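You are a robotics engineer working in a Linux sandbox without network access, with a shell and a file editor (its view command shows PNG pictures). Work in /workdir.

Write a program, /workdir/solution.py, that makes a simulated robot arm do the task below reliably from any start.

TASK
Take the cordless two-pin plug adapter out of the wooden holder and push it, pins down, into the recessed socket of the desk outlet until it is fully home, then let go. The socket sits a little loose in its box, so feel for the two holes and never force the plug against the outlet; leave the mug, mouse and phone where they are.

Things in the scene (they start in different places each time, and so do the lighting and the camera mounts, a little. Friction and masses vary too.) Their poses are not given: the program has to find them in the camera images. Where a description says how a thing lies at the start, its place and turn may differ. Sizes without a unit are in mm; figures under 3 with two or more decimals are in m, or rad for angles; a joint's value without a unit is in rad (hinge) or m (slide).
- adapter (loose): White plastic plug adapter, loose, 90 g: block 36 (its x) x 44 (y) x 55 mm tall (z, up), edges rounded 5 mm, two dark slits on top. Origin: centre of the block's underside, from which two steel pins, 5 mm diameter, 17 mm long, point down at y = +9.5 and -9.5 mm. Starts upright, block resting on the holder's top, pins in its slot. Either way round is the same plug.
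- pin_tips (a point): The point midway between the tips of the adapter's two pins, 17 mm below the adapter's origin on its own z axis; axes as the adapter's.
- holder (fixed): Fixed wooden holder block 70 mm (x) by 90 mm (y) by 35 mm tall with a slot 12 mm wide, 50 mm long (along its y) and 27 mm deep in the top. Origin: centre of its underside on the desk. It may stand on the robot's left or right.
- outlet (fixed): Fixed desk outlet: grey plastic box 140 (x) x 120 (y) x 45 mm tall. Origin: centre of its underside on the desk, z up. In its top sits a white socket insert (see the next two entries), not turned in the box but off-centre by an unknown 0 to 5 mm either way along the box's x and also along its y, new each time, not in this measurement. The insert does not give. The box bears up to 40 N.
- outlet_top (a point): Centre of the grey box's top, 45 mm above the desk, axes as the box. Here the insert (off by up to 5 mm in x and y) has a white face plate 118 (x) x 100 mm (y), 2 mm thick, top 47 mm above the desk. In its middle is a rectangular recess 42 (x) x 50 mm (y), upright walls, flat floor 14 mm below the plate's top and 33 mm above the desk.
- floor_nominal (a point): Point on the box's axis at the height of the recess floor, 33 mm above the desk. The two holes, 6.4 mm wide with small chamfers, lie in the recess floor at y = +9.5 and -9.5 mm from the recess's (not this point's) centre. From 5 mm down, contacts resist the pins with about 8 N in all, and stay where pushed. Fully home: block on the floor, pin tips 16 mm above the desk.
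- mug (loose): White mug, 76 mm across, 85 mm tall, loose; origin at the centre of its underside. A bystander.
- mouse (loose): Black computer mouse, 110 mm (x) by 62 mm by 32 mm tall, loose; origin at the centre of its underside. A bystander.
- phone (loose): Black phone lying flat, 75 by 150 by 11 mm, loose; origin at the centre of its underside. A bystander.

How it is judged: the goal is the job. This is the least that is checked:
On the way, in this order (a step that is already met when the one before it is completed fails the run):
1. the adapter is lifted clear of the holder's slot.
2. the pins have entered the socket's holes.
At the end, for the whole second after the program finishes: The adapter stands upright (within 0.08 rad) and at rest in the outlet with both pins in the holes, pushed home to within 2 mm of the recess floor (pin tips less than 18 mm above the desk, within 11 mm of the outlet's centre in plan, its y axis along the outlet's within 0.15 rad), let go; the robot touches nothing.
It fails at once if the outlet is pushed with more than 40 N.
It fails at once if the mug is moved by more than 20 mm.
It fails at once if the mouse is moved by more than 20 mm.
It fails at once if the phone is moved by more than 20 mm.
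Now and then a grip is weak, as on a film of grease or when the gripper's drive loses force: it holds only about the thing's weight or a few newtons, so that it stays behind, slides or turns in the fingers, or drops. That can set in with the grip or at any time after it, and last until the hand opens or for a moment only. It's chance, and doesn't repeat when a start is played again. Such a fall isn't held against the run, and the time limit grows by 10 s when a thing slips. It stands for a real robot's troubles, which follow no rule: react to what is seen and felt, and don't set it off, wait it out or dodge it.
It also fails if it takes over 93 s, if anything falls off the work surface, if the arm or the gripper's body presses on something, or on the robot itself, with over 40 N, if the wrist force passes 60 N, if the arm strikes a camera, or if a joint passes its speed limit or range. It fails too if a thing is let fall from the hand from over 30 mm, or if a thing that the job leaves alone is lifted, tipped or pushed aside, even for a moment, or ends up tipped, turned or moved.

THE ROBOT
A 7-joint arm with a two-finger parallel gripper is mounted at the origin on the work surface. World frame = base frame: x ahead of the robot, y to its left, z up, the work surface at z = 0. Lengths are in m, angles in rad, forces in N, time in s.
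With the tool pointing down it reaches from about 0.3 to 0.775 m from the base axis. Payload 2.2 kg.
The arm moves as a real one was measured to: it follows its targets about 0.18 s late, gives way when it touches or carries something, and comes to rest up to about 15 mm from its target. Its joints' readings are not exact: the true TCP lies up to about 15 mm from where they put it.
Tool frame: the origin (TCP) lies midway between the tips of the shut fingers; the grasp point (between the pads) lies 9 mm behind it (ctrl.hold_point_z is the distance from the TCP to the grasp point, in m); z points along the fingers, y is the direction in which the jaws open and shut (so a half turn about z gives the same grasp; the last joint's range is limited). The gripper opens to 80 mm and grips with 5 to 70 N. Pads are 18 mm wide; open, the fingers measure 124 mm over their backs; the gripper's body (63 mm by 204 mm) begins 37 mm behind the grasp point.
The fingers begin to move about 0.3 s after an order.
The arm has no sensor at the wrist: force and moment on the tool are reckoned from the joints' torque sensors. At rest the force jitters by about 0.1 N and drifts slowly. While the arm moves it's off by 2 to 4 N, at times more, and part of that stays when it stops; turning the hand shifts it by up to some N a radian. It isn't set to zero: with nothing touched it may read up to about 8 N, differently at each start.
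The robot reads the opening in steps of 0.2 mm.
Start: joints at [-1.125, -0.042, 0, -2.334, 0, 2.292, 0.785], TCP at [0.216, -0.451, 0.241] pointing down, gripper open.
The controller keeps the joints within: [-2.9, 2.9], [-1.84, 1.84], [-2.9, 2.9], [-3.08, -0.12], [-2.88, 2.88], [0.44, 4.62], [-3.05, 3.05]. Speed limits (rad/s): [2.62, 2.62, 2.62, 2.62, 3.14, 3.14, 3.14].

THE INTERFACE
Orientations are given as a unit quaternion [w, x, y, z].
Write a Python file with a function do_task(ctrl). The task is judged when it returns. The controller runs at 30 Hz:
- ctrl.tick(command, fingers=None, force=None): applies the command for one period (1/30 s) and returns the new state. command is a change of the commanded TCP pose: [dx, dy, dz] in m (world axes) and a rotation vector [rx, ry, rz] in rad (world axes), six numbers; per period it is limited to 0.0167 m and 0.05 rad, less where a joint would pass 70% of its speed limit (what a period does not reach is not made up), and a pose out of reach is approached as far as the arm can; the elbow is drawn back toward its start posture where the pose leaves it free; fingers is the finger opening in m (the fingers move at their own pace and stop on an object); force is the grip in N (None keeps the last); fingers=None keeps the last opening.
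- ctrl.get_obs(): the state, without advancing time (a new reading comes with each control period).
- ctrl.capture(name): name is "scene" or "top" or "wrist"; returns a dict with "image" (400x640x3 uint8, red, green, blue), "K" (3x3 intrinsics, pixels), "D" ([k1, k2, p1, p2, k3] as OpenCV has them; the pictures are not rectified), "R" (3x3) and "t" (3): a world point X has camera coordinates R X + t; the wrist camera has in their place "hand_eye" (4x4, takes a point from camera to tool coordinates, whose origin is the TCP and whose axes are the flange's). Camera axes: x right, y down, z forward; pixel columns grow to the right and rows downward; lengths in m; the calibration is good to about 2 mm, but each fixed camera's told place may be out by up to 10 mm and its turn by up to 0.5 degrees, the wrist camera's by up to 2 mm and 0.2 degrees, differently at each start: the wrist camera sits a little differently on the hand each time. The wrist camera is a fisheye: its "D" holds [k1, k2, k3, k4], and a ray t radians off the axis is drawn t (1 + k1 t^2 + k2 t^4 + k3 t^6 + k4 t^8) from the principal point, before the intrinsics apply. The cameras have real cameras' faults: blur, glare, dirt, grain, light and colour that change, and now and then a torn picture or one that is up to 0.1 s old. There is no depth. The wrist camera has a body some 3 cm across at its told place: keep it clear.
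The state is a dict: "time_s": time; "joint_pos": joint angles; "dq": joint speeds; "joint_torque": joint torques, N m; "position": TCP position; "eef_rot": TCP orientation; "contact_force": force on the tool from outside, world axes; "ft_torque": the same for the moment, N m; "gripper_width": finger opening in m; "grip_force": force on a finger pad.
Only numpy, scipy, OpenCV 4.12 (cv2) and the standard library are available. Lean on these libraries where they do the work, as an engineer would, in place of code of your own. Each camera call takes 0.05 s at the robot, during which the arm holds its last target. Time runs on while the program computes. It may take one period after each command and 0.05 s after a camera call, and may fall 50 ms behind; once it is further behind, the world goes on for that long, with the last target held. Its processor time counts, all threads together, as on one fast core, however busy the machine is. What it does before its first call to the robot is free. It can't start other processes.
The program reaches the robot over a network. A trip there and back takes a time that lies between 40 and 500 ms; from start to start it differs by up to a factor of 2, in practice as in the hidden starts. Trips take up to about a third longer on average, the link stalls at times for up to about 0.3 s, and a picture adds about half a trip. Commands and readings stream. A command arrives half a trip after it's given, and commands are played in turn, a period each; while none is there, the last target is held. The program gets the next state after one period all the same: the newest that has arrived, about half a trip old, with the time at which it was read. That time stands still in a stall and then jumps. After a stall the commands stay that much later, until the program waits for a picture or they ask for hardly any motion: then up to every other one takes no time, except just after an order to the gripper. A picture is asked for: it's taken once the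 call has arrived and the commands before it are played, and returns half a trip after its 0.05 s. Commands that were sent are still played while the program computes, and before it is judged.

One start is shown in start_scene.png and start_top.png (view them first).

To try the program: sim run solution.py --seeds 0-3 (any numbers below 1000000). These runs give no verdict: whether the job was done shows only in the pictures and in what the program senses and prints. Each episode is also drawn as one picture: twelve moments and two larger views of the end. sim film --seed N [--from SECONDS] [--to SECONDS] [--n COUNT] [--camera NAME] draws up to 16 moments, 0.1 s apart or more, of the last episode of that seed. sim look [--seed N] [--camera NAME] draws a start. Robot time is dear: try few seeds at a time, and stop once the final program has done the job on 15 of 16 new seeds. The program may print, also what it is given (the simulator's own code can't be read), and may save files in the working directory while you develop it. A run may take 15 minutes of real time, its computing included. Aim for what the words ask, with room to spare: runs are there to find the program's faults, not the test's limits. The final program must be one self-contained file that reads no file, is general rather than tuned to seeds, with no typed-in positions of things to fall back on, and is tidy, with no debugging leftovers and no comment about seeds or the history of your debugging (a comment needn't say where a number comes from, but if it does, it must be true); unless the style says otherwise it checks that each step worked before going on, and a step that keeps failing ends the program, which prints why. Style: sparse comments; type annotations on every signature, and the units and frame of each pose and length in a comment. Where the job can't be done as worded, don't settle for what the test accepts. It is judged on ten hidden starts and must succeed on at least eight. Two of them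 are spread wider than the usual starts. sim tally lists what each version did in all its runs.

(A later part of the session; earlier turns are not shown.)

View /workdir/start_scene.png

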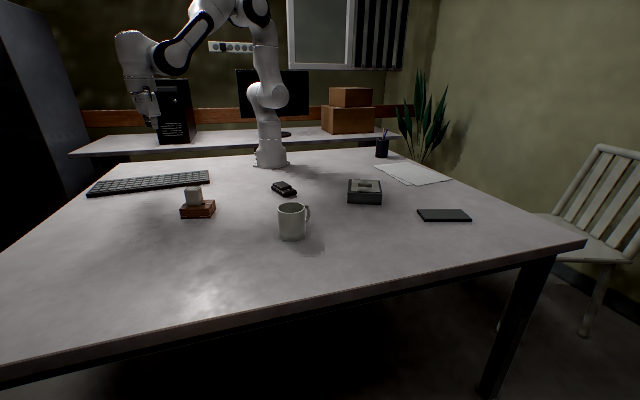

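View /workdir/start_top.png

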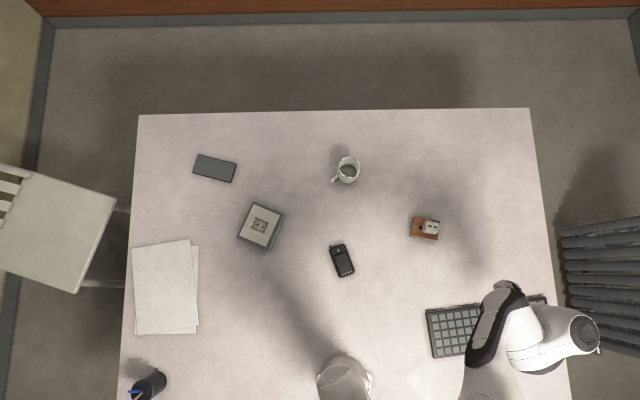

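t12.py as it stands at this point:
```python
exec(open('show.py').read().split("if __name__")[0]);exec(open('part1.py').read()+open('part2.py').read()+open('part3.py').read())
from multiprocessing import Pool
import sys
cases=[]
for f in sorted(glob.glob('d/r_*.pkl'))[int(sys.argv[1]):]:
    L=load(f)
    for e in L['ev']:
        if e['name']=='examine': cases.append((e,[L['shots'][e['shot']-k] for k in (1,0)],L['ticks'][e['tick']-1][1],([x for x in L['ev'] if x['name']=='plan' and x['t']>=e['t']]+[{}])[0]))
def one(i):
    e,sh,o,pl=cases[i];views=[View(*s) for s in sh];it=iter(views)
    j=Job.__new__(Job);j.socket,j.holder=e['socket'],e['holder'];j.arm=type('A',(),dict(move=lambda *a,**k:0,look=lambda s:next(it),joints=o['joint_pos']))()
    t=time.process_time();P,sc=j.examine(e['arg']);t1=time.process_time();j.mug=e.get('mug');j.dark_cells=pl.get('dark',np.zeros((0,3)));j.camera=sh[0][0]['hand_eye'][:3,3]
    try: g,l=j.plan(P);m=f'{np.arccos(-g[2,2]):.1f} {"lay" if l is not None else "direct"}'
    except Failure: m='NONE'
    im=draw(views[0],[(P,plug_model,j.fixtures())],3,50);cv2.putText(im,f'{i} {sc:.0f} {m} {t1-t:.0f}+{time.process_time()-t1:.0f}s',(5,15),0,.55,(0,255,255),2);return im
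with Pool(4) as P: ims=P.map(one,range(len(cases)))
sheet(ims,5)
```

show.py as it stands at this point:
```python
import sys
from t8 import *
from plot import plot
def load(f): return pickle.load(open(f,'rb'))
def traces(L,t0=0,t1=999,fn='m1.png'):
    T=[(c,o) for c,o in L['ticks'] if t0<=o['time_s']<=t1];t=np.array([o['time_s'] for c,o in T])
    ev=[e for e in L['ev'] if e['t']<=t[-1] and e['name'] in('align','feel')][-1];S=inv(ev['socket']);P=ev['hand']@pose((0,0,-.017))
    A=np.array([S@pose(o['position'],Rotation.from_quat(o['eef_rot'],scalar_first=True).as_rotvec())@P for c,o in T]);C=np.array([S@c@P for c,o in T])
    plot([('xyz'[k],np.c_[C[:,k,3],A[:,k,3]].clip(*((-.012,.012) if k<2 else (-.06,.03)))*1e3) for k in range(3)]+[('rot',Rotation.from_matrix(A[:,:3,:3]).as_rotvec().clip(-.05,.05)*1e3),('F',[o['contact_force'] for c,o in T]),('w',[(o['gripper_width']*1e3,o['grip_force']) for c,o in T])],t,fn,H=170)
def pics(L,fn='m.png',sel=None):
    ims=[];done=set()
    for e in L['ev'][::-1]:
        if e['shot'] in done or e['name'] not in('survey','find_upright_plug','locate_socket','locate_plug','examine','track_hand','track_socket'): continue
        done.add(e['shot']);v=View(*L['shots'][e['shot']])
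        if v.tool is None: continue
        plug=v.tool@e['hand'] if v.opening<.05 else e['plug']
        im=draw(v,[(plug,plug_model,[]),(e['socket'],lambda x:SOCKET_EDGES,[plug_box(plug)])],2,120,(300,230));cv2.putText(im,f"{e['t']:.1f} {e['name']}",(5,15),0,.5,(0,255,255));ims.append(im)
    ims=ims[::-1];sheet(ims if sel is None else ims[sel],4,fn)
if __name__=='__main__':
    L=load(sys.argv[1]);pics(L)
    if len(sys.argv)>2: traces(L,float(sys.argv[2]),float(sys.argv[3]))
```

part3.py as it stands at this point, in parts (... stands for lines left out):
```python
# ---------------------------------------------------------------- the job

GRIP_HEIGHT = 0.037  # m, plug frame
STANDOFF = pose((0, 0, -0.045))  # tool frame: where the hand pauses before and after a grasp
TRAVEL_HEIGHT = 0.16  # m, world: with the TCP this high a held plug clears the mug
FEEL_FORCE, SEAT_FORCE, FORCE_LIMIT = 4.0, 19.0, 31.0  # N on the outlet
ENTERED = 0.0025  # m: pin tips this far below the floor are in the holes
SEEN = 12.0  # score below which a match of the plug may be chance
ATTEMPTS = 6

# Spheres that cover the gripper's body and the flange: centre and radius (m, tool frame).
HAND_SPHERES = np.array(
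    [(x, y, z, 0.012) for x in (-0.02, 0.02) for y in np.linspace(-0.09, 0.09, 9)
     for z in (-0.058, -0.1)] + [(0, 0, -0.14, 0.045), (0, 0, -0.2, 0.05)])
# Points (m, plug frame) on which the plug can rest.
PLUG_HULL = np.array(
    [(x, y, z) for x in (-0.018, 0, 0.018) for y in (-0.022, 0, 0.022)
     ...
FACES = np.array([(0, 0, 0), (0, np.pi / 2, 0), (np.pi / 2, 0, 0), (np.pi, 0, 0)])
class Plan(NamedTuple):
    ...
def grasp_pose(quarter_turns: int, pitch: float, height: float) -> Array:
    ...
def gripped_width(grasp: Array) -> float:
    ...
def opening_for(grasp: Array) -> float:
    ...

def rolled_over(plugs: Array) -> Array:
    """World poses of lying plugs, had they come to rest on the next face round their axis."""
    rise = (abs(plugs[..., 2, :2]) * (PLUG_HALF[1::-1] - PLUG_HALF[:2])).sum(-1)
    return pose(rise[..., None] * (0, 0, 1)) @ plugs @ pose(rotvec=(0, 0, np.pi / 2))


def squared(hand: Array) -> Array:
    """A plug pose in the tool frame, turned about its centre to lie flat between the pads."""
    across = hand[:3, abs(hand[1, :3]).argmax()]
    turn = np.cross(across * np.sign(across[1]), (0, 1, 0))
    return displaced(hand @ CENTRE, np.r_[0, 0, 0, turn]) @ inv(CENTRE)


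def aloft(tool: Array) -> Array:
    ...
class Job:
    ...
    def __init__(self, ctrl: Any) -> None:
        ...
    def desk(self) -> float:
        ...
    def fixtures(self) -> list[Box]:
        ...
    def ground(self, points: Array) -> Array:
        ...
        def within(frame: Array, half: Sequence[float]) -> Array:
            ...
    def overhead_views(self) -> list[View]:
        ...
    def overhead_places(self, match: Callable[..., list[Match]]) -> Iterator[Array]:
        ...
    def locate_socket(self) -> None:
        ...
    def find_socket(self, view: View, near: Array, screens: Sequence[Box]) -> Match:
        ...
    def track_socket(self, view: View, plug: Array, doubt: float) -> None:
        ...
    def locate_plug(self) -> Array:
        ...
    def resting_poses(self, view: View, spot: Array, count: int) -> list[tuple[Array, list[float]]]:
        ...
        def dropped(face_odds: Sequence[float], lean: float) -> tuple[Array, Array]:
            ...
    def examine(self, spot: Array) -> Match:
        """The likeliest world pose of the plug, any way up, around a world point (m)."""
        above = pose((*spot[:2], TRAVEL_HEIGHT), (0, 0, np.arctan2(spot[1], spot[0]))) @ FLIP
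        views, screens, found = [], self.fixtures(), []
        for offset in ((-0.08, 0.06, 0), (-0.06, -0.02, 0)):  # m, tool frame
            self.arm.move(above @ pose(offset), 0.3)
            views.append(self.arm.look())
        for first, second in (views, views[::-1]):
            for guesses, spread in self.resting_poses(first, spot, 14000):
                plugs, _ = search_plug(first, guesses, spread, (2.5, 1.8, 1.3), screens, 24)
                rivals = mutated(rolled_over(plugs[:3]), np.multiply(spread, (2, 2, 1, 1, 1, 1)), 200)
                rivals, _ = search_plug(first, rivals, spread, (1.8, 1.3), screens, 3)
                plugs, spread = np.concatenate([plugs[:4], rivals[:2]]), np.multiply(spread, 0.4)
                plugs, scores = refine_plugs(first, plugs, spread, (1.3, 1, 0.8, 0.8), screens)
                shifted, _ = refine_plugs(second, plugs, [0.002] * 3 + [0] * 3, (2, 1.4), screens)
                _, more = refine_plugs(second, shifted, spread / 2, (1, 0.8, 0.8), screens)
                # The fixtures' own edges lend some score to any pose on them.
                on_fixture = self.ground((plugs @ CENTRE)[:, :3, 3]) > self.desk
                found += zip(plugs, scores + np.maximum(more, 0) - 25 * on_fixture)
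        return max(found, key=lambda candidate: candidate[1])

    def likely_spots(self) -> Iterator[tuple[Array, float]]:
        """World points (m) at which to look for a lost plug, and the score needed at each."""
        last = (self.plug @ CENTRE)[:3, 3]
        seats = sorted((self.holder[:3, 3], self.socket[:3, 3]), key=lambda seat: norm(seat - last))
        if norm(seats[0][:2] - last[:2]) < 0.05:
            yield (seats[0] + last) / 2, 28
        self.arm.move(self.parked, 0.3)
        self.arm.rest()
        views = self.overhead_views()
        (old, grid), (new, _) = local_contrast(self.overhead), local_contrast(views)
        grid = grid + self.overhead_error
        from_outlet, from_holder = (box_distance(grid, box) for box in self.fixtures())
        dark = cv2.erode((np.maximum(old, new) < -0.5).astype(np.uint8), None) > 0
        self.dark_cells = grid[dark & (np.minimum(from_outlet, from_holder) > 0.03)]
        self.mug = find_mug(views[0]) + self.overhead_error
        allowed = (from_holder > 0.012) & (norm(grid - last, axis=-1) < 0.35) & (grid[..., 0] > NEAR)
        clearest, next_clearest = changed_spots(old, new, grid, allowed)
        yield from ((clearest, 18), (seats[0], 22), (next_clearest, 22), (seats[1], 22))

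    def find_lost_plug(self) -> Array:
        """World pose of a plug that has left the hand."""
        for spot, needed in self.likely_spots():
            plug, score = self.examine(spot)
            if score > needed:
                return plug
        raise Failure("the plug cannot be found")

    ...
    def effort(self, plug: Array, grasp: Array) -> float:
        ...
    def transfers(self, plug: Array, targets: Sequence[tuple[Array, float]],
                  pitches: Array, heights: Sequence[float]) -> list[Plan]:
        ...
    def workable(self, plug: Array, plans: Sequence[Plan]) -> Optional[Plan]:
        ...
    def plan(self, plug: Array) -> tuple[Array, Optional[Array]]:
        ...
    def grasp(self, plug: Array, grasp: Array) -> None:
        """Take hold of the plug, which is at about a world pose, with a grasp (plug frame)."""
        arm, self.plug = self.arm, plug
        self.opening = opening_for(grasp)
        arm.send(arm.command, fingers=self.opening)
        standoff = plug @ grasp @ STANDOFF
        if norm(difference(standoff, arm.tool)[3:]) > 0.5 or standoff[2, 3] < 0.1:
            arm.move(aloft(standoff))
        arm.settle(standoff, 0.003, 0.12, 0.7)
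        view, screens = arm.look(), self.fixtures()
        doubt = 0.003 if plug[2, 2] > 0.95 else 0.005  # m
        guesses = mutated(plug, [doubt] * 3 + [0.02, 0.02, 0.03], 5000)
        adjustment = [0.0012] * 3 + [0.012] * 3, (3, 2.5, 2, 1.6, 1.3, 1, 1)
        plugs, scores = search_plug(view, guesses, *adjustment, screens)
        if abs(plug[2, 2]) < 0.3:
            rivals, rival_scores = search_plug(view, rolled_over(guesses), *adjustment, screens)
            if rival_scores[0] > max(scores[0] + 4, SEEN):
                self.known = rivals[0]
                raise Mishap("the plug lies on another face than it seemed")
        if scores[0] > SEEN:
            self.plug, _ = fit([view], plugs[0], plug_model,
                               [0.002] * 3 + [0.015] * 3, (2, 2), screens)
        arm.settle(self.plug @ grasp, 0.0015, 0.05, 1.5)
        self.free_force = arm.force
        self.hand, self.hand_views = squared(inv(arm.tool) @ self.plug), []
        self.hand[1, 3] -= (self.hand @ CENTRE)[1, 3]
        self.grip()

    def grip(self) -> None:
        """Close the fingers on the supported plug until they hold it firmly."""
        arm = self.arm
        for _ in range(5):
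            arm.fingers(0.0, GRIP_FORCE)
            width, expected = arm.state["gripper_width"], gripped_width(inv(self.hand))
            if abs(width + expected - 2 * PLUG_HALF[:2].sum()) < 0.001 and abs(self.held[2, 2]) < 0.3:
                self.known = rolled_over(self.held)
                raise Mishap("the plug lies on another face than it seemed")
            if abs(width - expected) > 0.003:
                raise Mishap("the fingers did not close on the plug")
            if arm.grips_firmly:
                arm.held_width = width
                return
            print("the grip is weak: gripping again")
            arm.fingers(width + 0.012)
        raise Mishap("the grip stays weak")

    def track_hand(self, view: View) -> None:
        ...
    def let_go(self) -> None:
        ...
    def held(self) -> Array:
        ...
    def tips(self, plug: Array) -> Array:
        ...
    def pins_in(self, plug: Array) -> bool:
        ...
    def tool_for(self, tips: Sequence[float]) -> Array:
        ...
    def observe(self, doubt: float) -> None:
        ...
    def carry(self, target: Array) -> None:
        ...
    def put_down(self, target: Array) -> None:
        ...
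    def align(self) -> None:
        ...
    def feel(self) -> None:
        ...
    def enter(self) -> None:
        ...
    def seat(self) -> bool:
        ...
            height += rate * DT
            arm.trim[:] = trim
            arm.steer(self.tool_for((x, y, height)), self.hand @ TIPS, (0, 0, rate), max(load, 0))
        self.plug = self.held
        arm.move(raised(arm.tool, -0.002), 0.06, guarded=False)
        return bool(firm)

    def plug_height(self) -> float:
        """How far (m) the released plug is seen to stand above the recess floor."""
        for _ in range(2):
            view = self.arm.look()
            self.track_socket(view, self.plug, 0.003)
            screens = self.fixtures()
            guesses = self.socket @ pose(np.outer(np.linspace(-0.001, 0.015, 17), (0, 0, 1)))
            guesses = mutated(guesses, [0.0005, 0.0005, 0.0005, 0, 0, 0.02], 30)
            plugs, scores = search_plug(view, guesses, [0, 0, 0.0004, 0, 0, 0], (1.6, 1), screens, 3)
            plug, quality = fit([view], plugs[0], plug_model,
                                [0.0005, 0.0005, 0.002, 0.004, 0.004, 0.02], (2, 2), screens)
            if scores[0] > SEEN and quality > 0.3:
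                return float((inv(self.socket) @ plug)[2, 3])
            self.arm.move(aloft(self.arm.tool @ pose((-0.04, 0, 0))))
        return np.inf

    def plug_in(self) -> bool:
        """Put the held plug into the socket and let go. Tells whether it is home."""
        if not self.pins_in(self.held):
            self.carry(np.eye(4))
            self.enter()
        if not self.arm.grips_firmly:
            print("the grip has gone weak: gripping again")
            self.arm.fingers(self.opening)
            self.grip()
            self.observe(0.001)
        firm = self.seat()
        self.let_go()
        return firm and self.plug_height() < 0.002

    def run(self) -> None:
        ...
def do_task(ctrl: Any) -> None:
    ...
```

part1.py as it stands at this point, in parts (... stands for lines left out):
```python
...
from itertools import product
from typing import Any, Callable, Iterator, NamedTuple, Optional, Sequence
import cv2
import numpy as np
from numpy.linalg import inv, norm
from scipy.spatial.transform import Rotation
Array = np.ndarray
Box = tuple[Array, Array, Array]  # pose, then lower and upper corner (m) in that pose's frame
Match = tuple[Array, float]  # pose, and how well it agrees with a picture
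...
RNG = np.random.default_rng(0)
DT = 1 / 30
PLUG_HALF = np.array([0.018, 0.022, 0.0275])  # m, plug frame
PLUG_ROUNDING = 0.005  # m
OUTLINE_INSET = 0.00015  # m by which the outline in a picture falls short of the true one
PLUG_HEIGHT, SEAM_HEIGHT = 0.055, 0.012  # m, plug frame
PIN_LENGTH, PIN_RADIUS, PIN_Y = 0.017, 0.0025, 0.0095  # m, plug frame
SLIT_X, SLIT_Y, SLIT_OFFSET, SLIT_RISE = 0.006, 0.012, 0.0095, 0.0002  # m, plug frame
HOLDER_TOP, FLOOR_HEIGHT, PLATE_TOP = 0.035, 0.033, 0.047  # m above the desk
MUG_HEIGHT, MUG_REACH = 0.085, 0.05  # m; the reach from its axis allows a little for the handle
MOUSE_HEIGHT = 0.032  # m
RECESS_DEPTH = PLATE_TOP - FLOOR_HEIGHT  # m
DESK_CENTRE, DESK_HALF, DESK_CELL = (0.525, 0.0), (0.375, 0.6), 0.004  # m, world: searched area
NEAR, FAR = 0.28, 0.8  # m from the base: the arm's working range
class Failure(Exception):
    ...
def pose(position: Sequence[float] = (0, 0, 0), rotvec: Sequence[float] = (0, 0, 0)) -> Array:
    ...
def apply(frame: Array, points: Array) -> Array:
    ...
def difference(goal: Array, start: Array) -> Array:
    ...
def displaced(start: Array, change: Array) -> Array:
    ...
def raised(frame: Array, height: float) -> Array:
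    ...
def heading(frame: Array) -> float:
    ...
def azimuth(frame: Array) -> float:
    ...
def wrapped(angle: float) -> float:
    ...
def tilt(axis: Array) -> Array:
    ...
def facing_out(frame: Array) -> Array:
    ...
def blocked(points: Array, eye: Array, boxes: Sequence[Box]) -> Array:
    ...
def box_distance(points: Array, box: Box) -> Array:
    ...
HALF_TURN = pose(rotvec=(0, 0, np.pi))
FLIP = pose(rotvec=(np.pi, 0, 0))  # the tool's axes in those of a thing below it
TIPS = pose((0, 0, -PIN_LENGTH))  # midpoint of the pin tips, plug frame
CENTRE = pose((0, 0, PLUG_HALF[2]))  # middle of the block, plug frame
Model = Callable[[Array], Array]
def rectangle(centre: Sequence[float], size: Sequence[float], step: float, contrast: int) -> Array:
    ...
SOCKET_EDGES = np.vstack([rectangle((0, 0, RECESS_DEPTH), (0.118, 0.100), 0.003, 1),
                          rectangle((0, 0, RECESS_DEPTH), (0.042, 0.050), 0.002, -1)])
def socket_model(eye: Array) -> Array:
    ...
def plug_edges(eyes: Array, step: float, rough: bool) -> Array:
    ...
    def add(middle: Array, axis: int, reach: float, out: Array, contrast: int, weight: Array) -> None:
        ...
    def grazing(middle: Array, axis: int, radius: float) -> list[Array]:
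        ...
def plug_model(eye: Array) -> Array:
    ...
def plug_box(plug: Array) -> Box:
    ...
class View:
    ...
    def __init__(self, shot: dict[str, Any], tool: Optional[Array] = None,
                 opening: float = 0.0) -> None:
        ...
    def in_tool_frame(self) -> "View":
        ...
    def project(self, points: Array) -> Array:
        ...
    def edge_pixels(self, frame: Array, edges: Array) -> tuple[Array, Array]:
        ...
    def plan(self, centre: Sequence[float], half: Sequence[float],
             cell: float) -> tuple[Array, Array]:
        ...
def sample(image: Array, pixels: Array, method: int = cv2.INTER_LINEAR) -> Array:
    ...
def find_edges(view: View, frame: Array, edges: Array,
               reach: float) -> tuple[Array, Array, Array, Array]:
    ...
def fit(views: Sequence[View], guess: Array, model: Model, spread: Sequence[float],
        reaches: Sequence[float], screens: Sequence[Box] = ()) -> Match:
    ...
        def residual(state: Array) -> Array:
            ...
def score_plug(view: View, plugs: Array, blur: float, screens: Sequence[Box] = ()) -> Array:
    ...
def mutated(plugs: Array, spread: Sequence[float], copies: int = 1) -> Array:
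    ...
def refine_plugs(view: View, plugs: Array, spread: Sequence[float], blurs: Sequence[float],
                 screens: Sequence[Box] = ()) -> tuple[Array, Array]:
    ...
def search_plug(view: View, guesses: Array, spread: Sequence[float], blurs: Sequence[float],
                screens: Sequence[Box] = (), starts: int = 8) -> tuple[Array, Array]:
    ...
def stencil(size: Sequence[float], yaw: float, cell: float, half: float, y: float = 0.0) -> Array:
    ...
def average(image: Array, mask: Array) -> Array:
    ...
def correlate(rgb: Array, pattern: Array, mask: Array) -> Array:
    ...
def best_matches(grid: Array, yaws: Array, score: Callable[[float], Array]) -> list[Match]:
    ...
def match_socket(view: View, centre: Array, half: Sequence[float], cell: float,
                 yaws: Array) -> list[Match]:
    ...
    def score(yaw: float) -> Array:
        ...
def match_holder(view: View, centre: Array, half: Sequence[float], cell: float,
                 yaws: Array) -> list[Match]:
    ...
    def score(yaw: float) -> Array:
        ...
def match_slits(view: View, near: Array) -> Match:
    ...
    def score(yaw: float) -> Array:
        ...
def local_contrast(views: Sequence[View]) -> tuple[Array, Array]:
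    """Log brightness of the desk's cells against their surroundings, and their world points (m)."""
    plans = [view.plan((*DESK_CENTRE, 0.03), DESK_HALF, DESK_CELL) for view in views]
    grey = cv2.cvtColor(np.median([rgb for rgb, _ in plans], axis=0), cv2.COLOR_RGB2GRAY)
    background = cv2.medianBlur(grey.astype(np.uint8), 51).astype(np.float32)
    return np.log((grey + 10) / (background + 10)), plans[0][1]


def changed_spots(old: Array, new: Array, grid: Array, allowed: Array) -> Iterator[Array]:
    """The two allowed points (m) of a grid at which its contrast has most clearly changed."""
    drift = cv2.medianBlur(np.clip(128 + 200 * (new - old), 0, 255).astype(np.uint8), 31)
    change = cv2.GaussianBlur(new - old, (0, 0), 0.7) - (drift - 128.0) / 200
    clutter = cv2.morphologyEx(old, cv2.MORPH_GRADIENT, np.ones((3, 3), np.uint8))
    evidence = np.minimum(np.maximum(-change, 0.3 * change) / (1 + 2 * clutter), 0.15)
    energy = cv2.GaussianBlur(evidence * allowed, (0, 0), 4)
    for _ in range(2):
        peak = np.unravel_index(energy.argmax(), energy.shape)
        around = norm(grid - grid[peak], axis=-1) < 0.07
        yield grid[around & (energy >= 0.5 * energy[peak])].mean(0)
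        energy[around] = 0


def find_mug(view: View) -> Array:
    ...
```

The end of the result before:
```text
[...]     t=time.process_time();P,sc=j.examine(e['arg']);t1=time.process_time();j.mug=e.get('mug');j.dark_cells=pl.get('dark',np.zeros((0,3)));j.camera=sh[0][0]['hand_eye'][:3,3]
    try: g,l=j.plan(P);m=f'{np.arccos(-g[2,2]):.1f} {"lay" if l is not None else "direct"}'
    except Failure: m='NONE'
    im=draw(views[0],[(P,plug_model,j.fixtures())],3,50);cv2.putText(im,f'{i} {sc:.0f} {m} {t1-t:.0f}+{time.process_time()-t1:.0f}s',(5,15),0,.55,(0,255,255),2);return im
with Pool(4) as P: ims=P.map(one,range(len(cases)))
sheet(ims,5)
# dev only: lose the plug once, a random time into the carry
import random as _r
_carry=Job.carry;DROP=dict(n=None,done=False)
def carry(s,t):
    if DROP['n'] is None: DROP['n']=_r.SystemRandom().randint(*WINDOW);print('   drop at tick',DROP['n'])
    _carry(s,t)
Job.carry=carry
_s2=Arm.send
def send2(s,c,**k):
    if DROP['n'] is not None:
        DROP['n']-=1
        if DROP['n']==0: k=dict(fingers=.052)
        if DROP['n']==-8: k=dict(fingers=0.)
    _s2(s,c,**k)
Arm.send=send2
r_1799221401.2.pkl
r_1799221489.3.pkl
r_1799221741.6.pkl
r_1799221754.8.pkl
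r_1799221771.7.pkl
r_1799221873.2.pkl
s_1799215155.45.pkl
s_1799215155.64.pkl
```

```bash
cd /workdir; sed -n 268,285p part3.py; cat > t20.py <<'E'
exec(open('show.py').read().split("if __name__")[0]);exec(open('part1.py').read()+open('part2.py').read()+open('part3.py').read())
for f in ('d/r_1799221873.2.pkl','d/r_1799221741.6.pkl'):
    L=load(f);print(f)
    for e in L['ev']: print(f"{e['t']:.1f}",e['name'],e['shot'],end=' | ')
    print()
L=load('d/r_1799221873.2.pkl')
ims=[]
for e in L['ev']:
    if e['name']=='plug_height':
        v=View(*L['shots'][e['shot']])
        ims+= [draw(v,[(e['socket'],plug_model,[])],3,70),draw(v,[(e['best'],plug_model,[])],3,70)]
        print(np.round(inv(e['socket'])@e['best'],4))
sheet(ims,2)
E
OMP_NUM_THREADS=1 python t20.py
```

View /workdir/m.png

```text
        return np.inf if gap < 0.001 else lean ** 2 + 0.12 * twist + 30 * max(0.012 - gap, 0)

    def transfers(self, plug: Array, targets: Sequence[tuple[Array, float]],
                  pitches: Array, heights: Sequence[float]) -> list[Plan]:
        """Clear ways, cheapest first, to take a plug at a world pose to one of some targets.

        Each target is a world pose and its cost; pitches (rad) and heights (m) are the grasps'.
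        """
        plans = []
        for quarter_turns, pitch, height in product(range(4), pitches, heights):
            grasp = grasp_pose(quarter_turns, pitch, height)
            eye = apply(grasp, self.camera[None])[0]
            end_on = norm(eye[:2]) < 0.06  # such a view does not show the plug's tilt
            cost = (self.effort(plug, grasp) + 0.3 * (quarter_turns % 2) + 0.3 * abs(pitch)
                    + 10 * abs(height - GRIP_HEIGHT) + end_on)
            for target, extra in targets if cost < np.inf else ():
                plans.append(Plan(cost + extra + self.effort(target, grasp), grasp, target))
        return sorted((plan for plan in plans if plan.cost < np.inf), key=lambda plan: plan.cost)
d/r_1799221873.2.pkl
4.0 locate_socket 3 | 6.9 locate_plug 4 | 6.9 plan 4 | 13.0 grasp 5 | 15.9 let_go 5 | 19.5 examine 7 | 33.7 examine 12 | 33.7 find_lost_plug 12 | 33.7 plan 12 | 43.0 grasp 13 | 48.4 track_hand 14 | 48.4 track_socket 14 | 48.4 observe 14 | 48.4 carry 14 | 53.4 let_go 14 | 53.4 put_down 14 | 53.9 plan 14 | 61.9 grasp 15 | 66.6 track_hand 16 | 66.6 track_socket 16 | 66.6 observe 16 | 66.6 carry 16 | 70.2 track_hand 17 | 70.2 track_socket 17 | 70.2 observe 17 | 70.2 align 17 | 73.6 feel 17 | 74.6 track_hand 18 | 74.6 track_socket 18 | 74.6 observe 18 | 74.6 enter 18 | 78.4 seat 18 | 79.6 let_go 18 | 80.7 track_socket 19 | 80.7 plug_height 19 | 85.9 examine 21 | 
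d/r_1799221741.6.pkl
3.7 locate_socket 3 | 6.6 locate_plug 4 | 6.6 plan 4 | 12.7 grasp 5 | 15.9 let_go 5 | 25.6 examine 10 | 25.6 find_lost_plug 10 | 25.6 plan 10 | 33.3 let_go 11 | 43.3 examine 16 | 43.3 find_lost_plug 16 | 
[[ 1.   -0.01 -0.    0.  ]
 [ 0.01  1.    0.    0.  ]
 [ 0.   -0.    1.    0.01]
 [ 0.    0.    0.    1.  ]]
```

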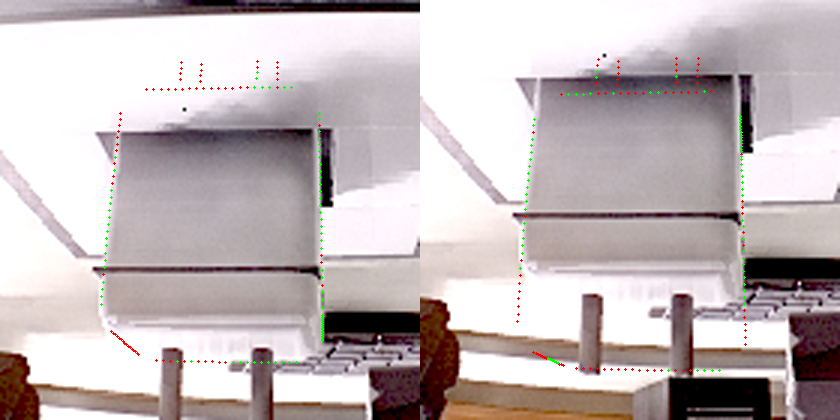

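```bash
cd /workdir; cat > t20.py <<'E'
exec(open('show.py').read().split("if __name__")[0]);exec(open('part1.py').read()+open('part2.py').read()+open('part3.py').read())
L=load('d/r_1799221873.2.pkl')
ims=[]
for e in L['ev']:
    if e['name'] in('examine','grasp','track_hand'):
      for k in ((1,0) if e['name']=='examine' else (0,)):
        v=View(*L['shots'][e['shot']-k])
        P=v.tool@e['hand'] if e['name']=='track_hand' else e['plug']
        im=draw(v,[(P,plug_model,[])],2,90);cv2.putText(im,f"{e['t']:.1f} {e['name']}",(5,15),0,.5,(0,0,255));ims.append(im)
sheet(ims,4)
E
OMP_NUM_THREADS=1 python t20.py
```

View /workdir/m.png

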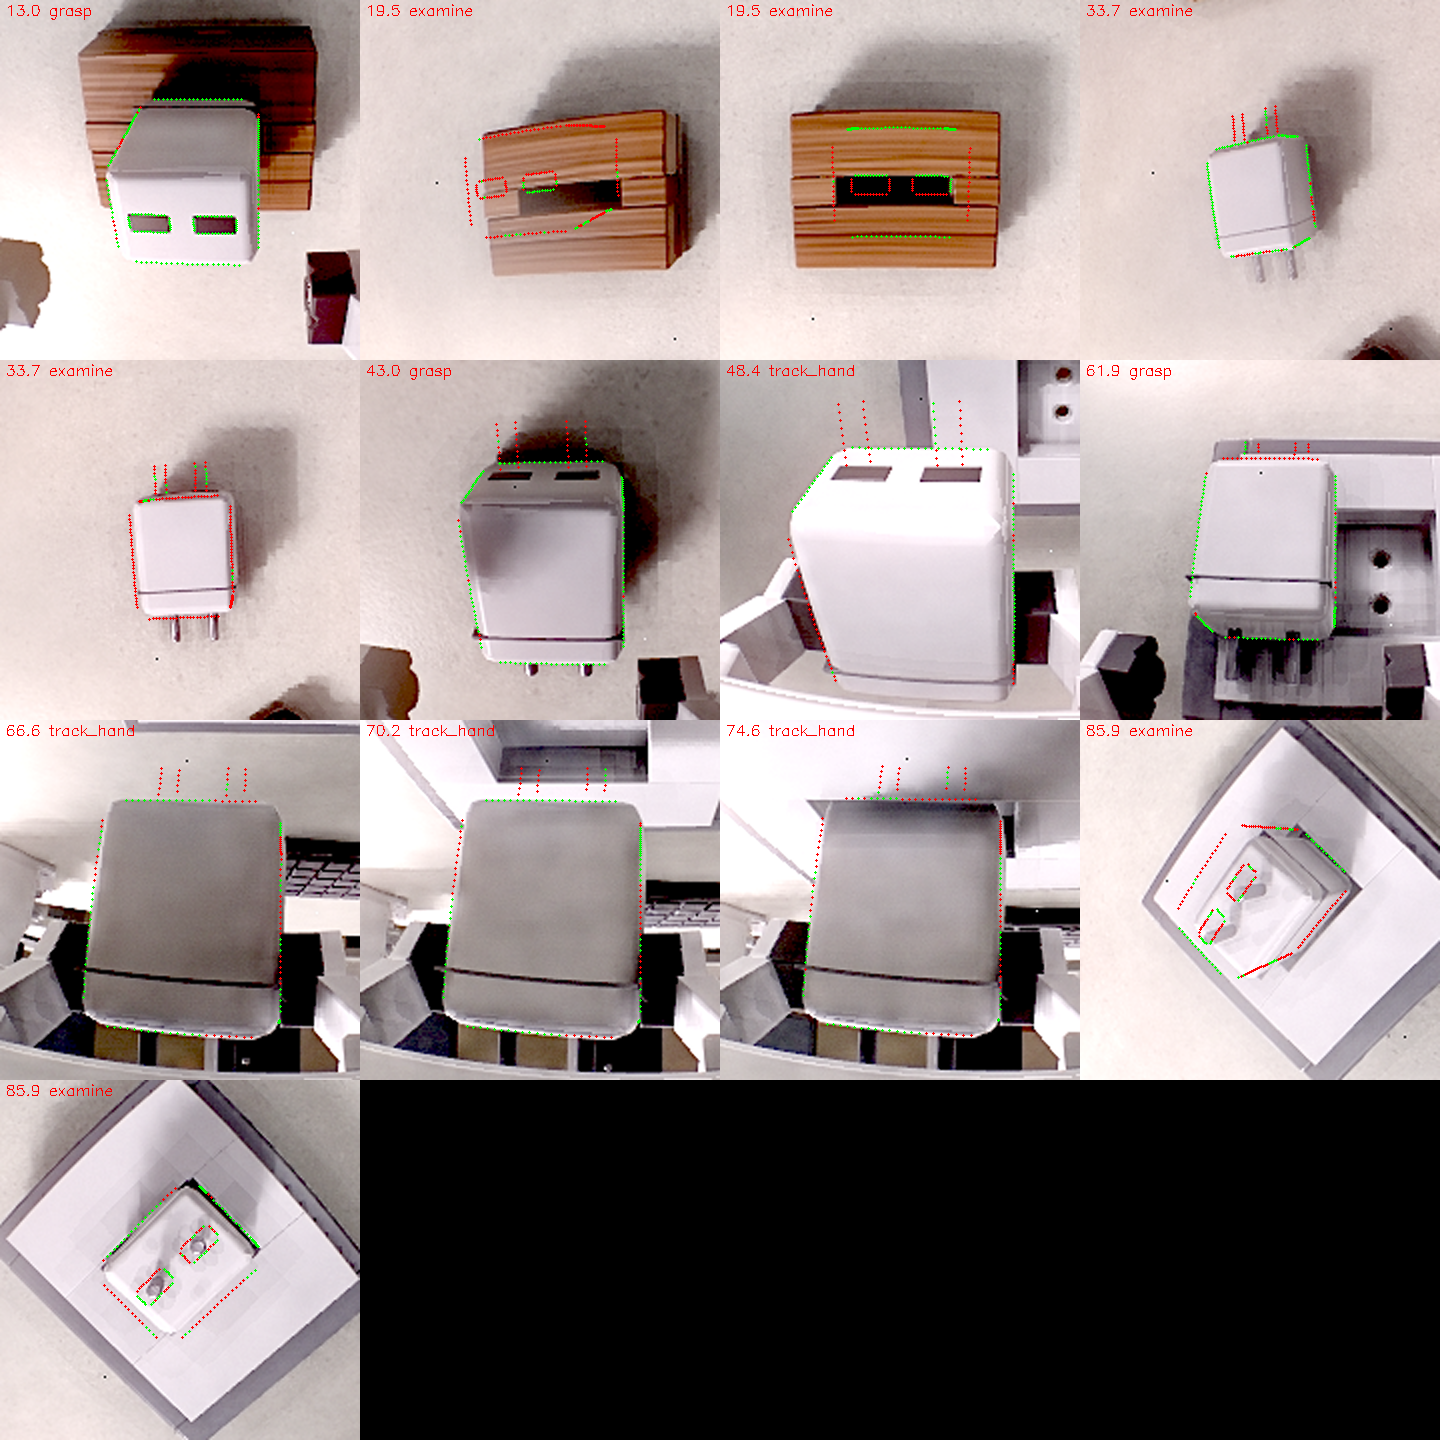

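```bash
cd /workdir; cp part3.py part3_old.py; python - <<'E'
s=open('part3.py').read()
s=s.replace('''def squared(hand''','''def lookalikes(plugs: Array) -> list[Array]:
    """World poses with much the same outline as lying plugs: rolled over, end for end, or both."""
    reverse = plugs @ CENTRE @ FLIP @ inv(CENTRE)
    return [rolled_over(plugs), reverse, rolled_over(reverse)]


def squared(hand''')
s=s.replace('''                rivals = mutated(rolled_over(plugs[:3]), np.multiply(spread, (2, 2, 1, 1, 1, 1)), 200)
                rivals, _ = search_plug(first, rivals, spread, (1.8, 1.3), screens, 3)
                plugs, spread = np.concatenate([plugs[:4], rivals[:2]]), np.multiply(spread, 0.4)
''','''                wider = np.multiply(spread, (2, 2, 1, 1, 1, 1))
                rivals = [search_plug(first, mutated(rival, wider, 150), spread, (1.8, 1.3),
                                      screens, 2)[0][:1] for rival in lookalikes(plugs[:3])]
                plugs, spread = np.concatenate([plugs[:4], *rivals]), np.multiply(spread, 0.4)
''')
s=s.replace('''on_fixture = self.ground((plugs @ CENTRE)[:, :3, 3]) > self.desk
''','''on_fixture = (self.ground(apply(plugs, PLUG_HULL)) > self.desk).any(1)
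''')
s=s.replace('''            rivals, rival_scores = search_plug(view, rolled_over(guesses), *adjustment, screens)
            if rival_scores[0] > max(scores[0] + 4, SEEN):
                self.known = rivals[0]
                raise Mishap("the plug lies on another face than it seemed")
''','''            rivals, rival_scores = max((search_plug(view, rival, *adjustment, screens, 5)
                                        for rival in lookalikes(guesses[:3000])),
                                       key=lambda result: result[1][0])
            if rival_scores[0] > max(scores[0] + 4, SEEN):
                self.known = rivals[0]
                raise Mishap("the plug lies another way than it seemed")
''')
s=s.replace("lies on another face than it seemed","lies another way than it seemed")
open('part3.py','w').write(s)
E
ls d/r_*.pkl | wc -l; ls d/r_*.pkl | tail -22 | head -1; N=$(( $(ls d/r_*.pkl | wc -l) - 22 )); OMP_NUM_THREADS=1 python t12.py $N
```

View /workdir/m.png

```text
37
d/r_1799218572.7.pkl
```

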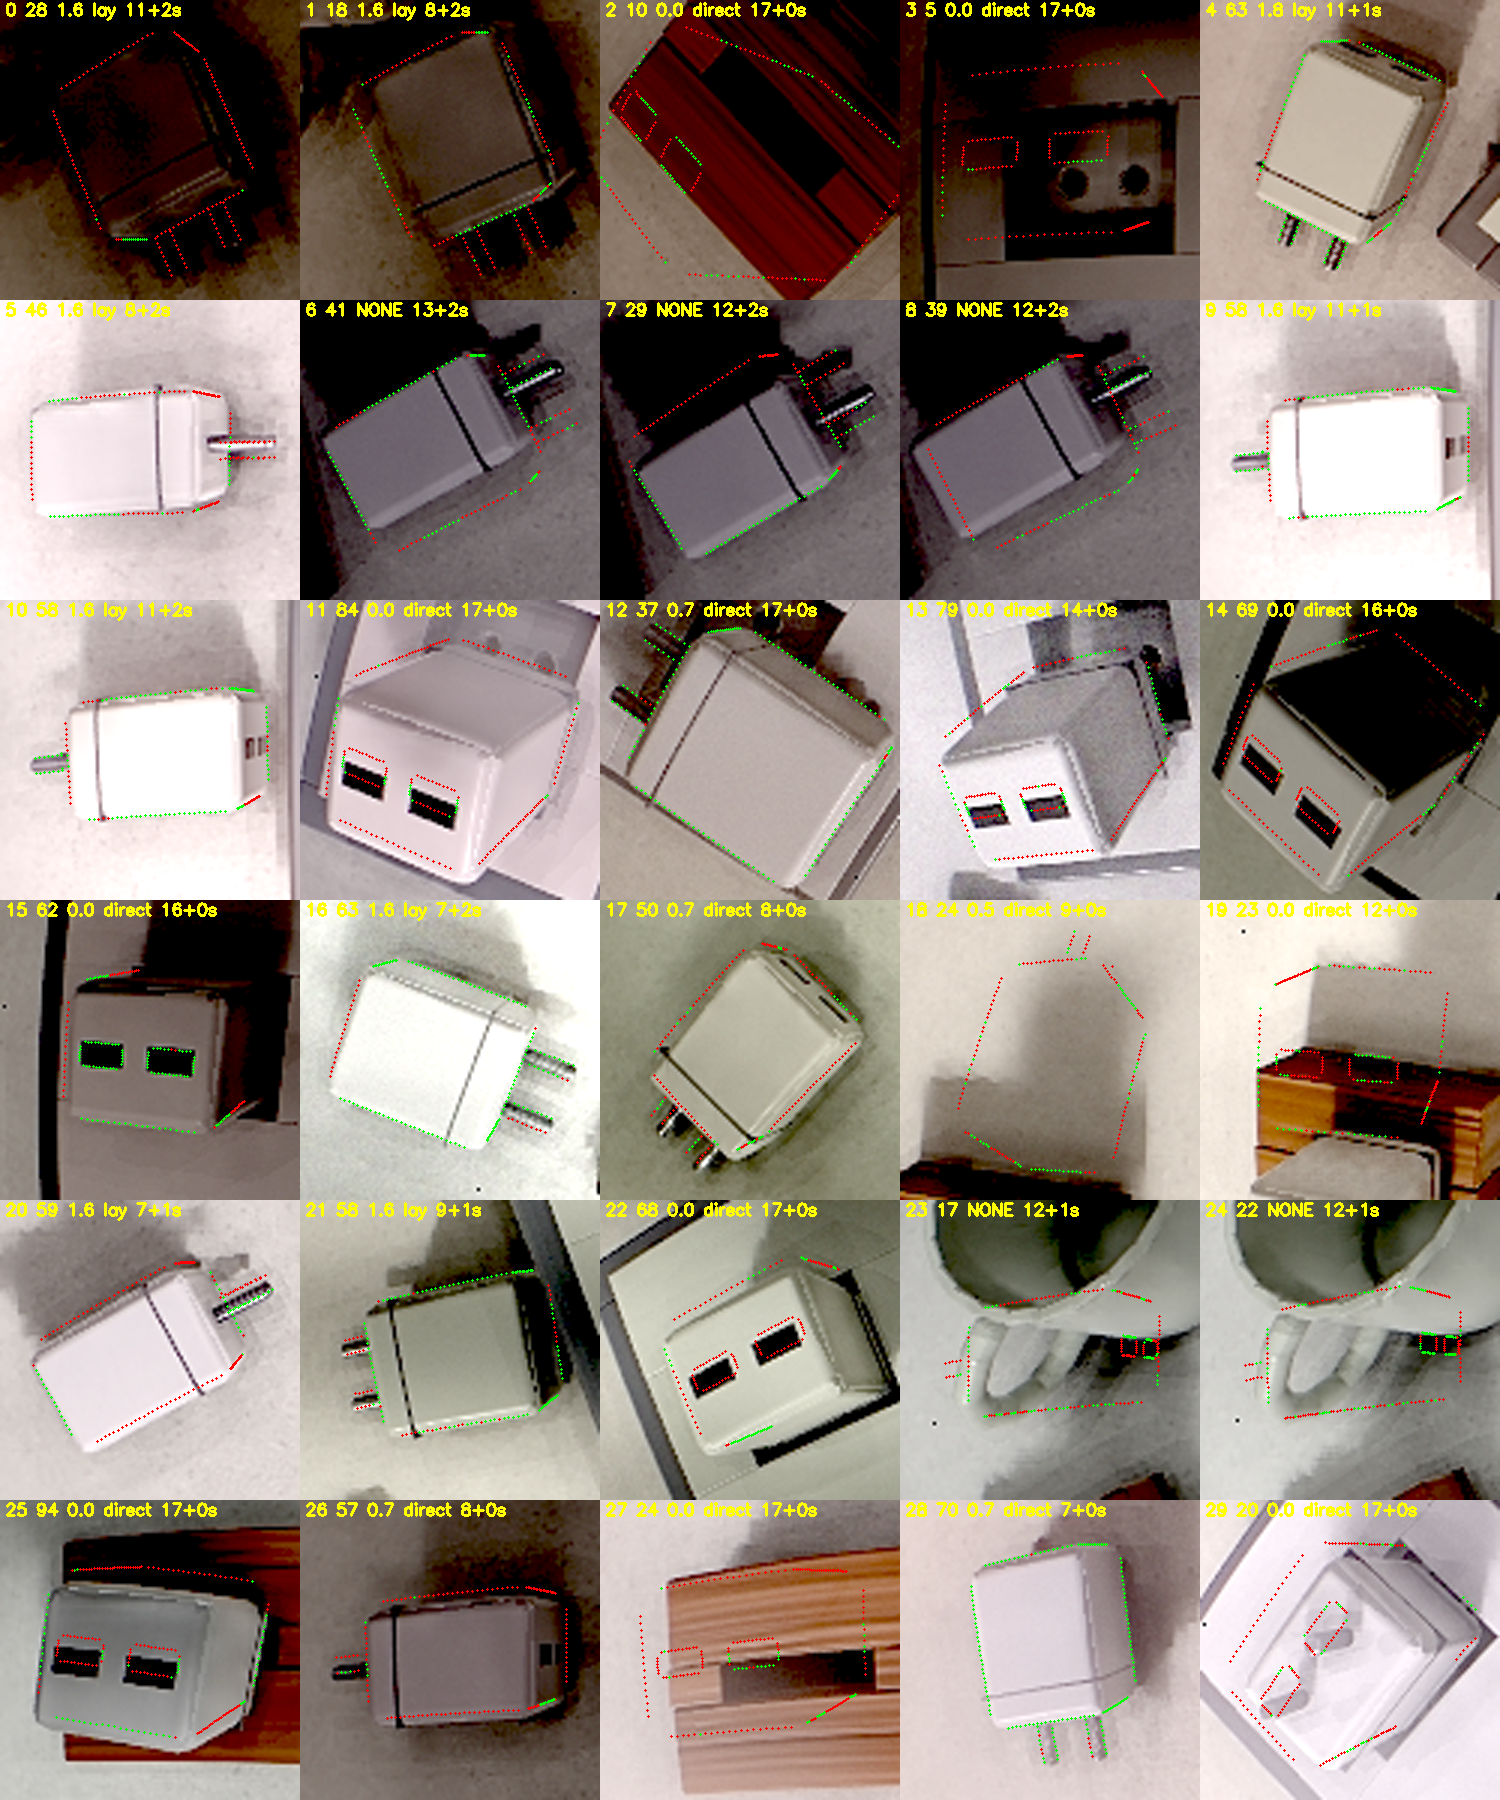

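```bash
cd /workdir; python - <<'E'
s=open('part3.py').read()
s=s.replace('''SEEN = 12.0  # score below which a match of the plug may be chance
''','''SEEN, CERTAIN = 12.0, 28.0  # scores of a match of the plug: above chance, and beyond doubt
''')
s=s.replace('''Iterator[tuple[Array, float]]:
        """World points (m) at which to look for a lost plug, and the score needed at each."""''','''Iterator[Array]:
        """World points (m) at which to look for a lost plug."""''')
s=s.replace("yield (seats[0] + last) / 2, 28","yield (seats[0] + last) / 2")
s=s.replace("yield from ((clearest, 18), (seats[0], 22), (next_clearest, 22), (seats[1], 22))","yield from (clearest, seats[0], next_clearest, seats[1])")
s=s.replace('''        for spot, needed in self.likely_spots():
            plug, score = self.examine(spot)
            if score > needed:
                return plug
        raise Failure("the plug cannot be found")
''','''        found = []
        for spot in self.likely_spots():
            found.append(self.examine(spot))
            if found[-1][1] > CERTAIN:
                break
        plug, score = max(found, key=lambda candidate: candidate[1])
        if score < 1.5 * SEEN:
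            raise Failure("the plug cannot be found")
        return plug
''')
open('part3.py','w').write(s)
E
B="part1.py part2.py part3.py devtail.py"; (cat $B; echo 'WINDOW=(13,70)'; cat extra3.py) > dev.py; sim run dev.py --seeds 44-47 | grep -v -e drawn -e printed: -e RAISED -e locate_
```

```text
seed 44: ran (38.86 s, 7.77 s of it while the program computed)
  peaks (forces smoothed over 0.04 s; joint_speed as a share of its limit): {'wrist_N': 1.8, 'joint_speed': 0.32}
    7.2 plan 0.0 0.0 -32.0 0.0 0.0 0.0 q[]
    14.2 grasp sc [44.2 44.7] q[0.74]
       drop at tick 62
    the plug slipped out of the fingers
    22.7 examine 453.4 -237.8 53.0 188.6 168.5 -142.0 spot [ 0.455 -0.23   0.097] sc 7 q[]
    34.5 examine 406.0 -117.0 20.0 -2111.0 229.0 2096.8 spot [ 0.395 -0.113  0.034] sc 52 q[]
    stopped: the plug lies where the hand cannot take it without touching something
    /workdir/d/r_1799222295.5.pkl
seed 45: ran (82.32 s, 10.19 s of it while the program computed)
  peaks (forces smoothed over 0.04 s; joint_speed as a share of its limit): {'wrist_N': 17.34, 'joint_speed': 0.43}
    6.5 plan 0.0 0.0 -32.0 0.0 0.0 0.0 q[]
    12.4 grasp sc [55.1 52.9] q[0.88]
       drop at tick 65
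    the plug slipped out of the fingers
    21.1 examine 510.4 -281.4 43.7 148.7 -286.6 106.8 spot [ 0.501 -0.281  0.096] sc 5 q[]
    32.6 examine 504.6 -151.5 17.3 2150.9 129.4 -2161.8 spot [ 0.504 -0.136  0.032] sc 60 q[]
    32.6 plan 5.0 0.0 -37.0 -2221.4 0.0 -2221.4 LAYOVER -40.0 27.5 32.0 1209.2 1209.2 -1209.2 q[]
    42.2 grasp sc [18.3 14.6] q[0.64]
    laying the plug on the face plate to change the grasp
    46.3 track_hand n1 sc 33 34.5 -0.1 6.2 2222.8 1.5 -2219.4 q[0.59 0.52 0.56]
    50.6 put_down  q[]
    51.1 plan 3.2 0.0 -33.2 -1077.2 0.0 -2951.1 q[]
    59.5 grasp sc [13.4 14.7] q[0.87]
    64.0 track_hand n1 sc 41 23.6 -0.3 -24.3 1013.2 1.4 -2972.7 q[0.92 0.86 0.83]
    66.7 track_hand n1 sc 30 22.8 0.0 -25.9 1019.7 1.5 -2970.7 q[0.62 0.81 0.78]
    66.7 align tips [ 1.9  1.4 19.4] F [-1.   0.7 -1.6] q[]
    73.9 feel tips [ 2.7  0.1 -3.6] F [-0.4  0.9 -1.5] q[]
    74.9 track_hand n2 sc 29 23.0 -0.2 -25.5 -1024.4 1.9 2969.8 q[0.8  0.89 0.69]
    74.9 enter tips [ 2.   0.5 -5.4] F [-2.1  2.3  1.6] q[]
    78.7 seat tips [  2.2  -0.1 -16.7] F [ 1.7  0.6 16.1] q[]
    80.8 plug_height 0.9 q[0.71]
    the plug is home
    /workdir/d/r_1799222410.9.pkl
seed 46: ran (74.49 s, 9.38 s of it while the program computed)
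  peaks (forces smoothed over 0.04 s; joint_speed as a share of its limit): {'wrist_N': 17.36, 'joint_speed': 0.4}
    7.5 plan 0.0 0.0 -32.0 0.0 0.0 0.0 q[]
    14.5 grasp sc [53.5 53.8] q[0.93]
       drop at tick 16
    the plug slipped out of the fingers
    21.6 examine 680.3 171.2 49.4 -22.4 -16.2 156.0 spot [0.677 0.181 0.098] sc 19 q[]
    37.1 examine 464.6 169.6 20.4 -51.2 1559.8 48.8 spot [0.527 0.162 0.033] sc 65 q[]
    37.1 plan 3.2 0.0 -33.2 -1077.2 0.0 -2951.1 q[]
    50.2 grasp sc [20.4 12.7] q[0.82]
    57.4 track_hand n1 sc 40 21.7 -0.2 -23.6 1065.4 0.4 -2955.4 q[0.59 0.86 0.88]
    61.3 track_hand n2 sc 31 20.6 -0.1 -24.3 -997.1 -6.0 2978.9 q[0.82 0.85 0.76]
    61.3 align tips [ 1.5  0.2 18.5] F [-0.2 -1.7  0.2] q[]
    65.2 feel tips [ 2.1 -0.5 -3.4] F [ 1.9 -1.   1.4] q[]
    66.2 track_hand n3 sc 27 20.7 -0.1 -24.2 -997.7 -6.0 2978.0 q[0.77 0.8  0.75]
    66.2 enter tips [ 1.4  0.4 -5.5] F [-0.6 -0.4  5. ] q[]
    70.2 seat tips [  1.4   0.2 -17.3] F [ 1.1 -1.5 18.3] q[]
    73.0 plug_height -2.0 q[0.78]
    the plug is home
    /workdir/d/r_1799222385.9.pkl
seed 47: ran (31.82 s, 4.39 s of it while the program computed)
  peaks (forces smoothed over 0.04 s; joint_speed as a share of its limit): {'wrist_N': 2.91, 'joint_speed': 0.45}
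    7.6 plan 0.0 0.0 -32.0 0.0 0.0 0.0 q[]
    13.4 grasp sc [57.8 59.4] q[0.94]
       drop at tick 26
    the plug slipped out of the fingers
    26.6 examine 438.9 368.0 53.8 -843.1 -3024.2 -22.3 spot [0.472 0.374 0.032] sc 57 q[]
    stopped: the plug lies where the hand cannot take it without touching something
    /workdir/d/r_1799222266.9.pkl
4 run
```

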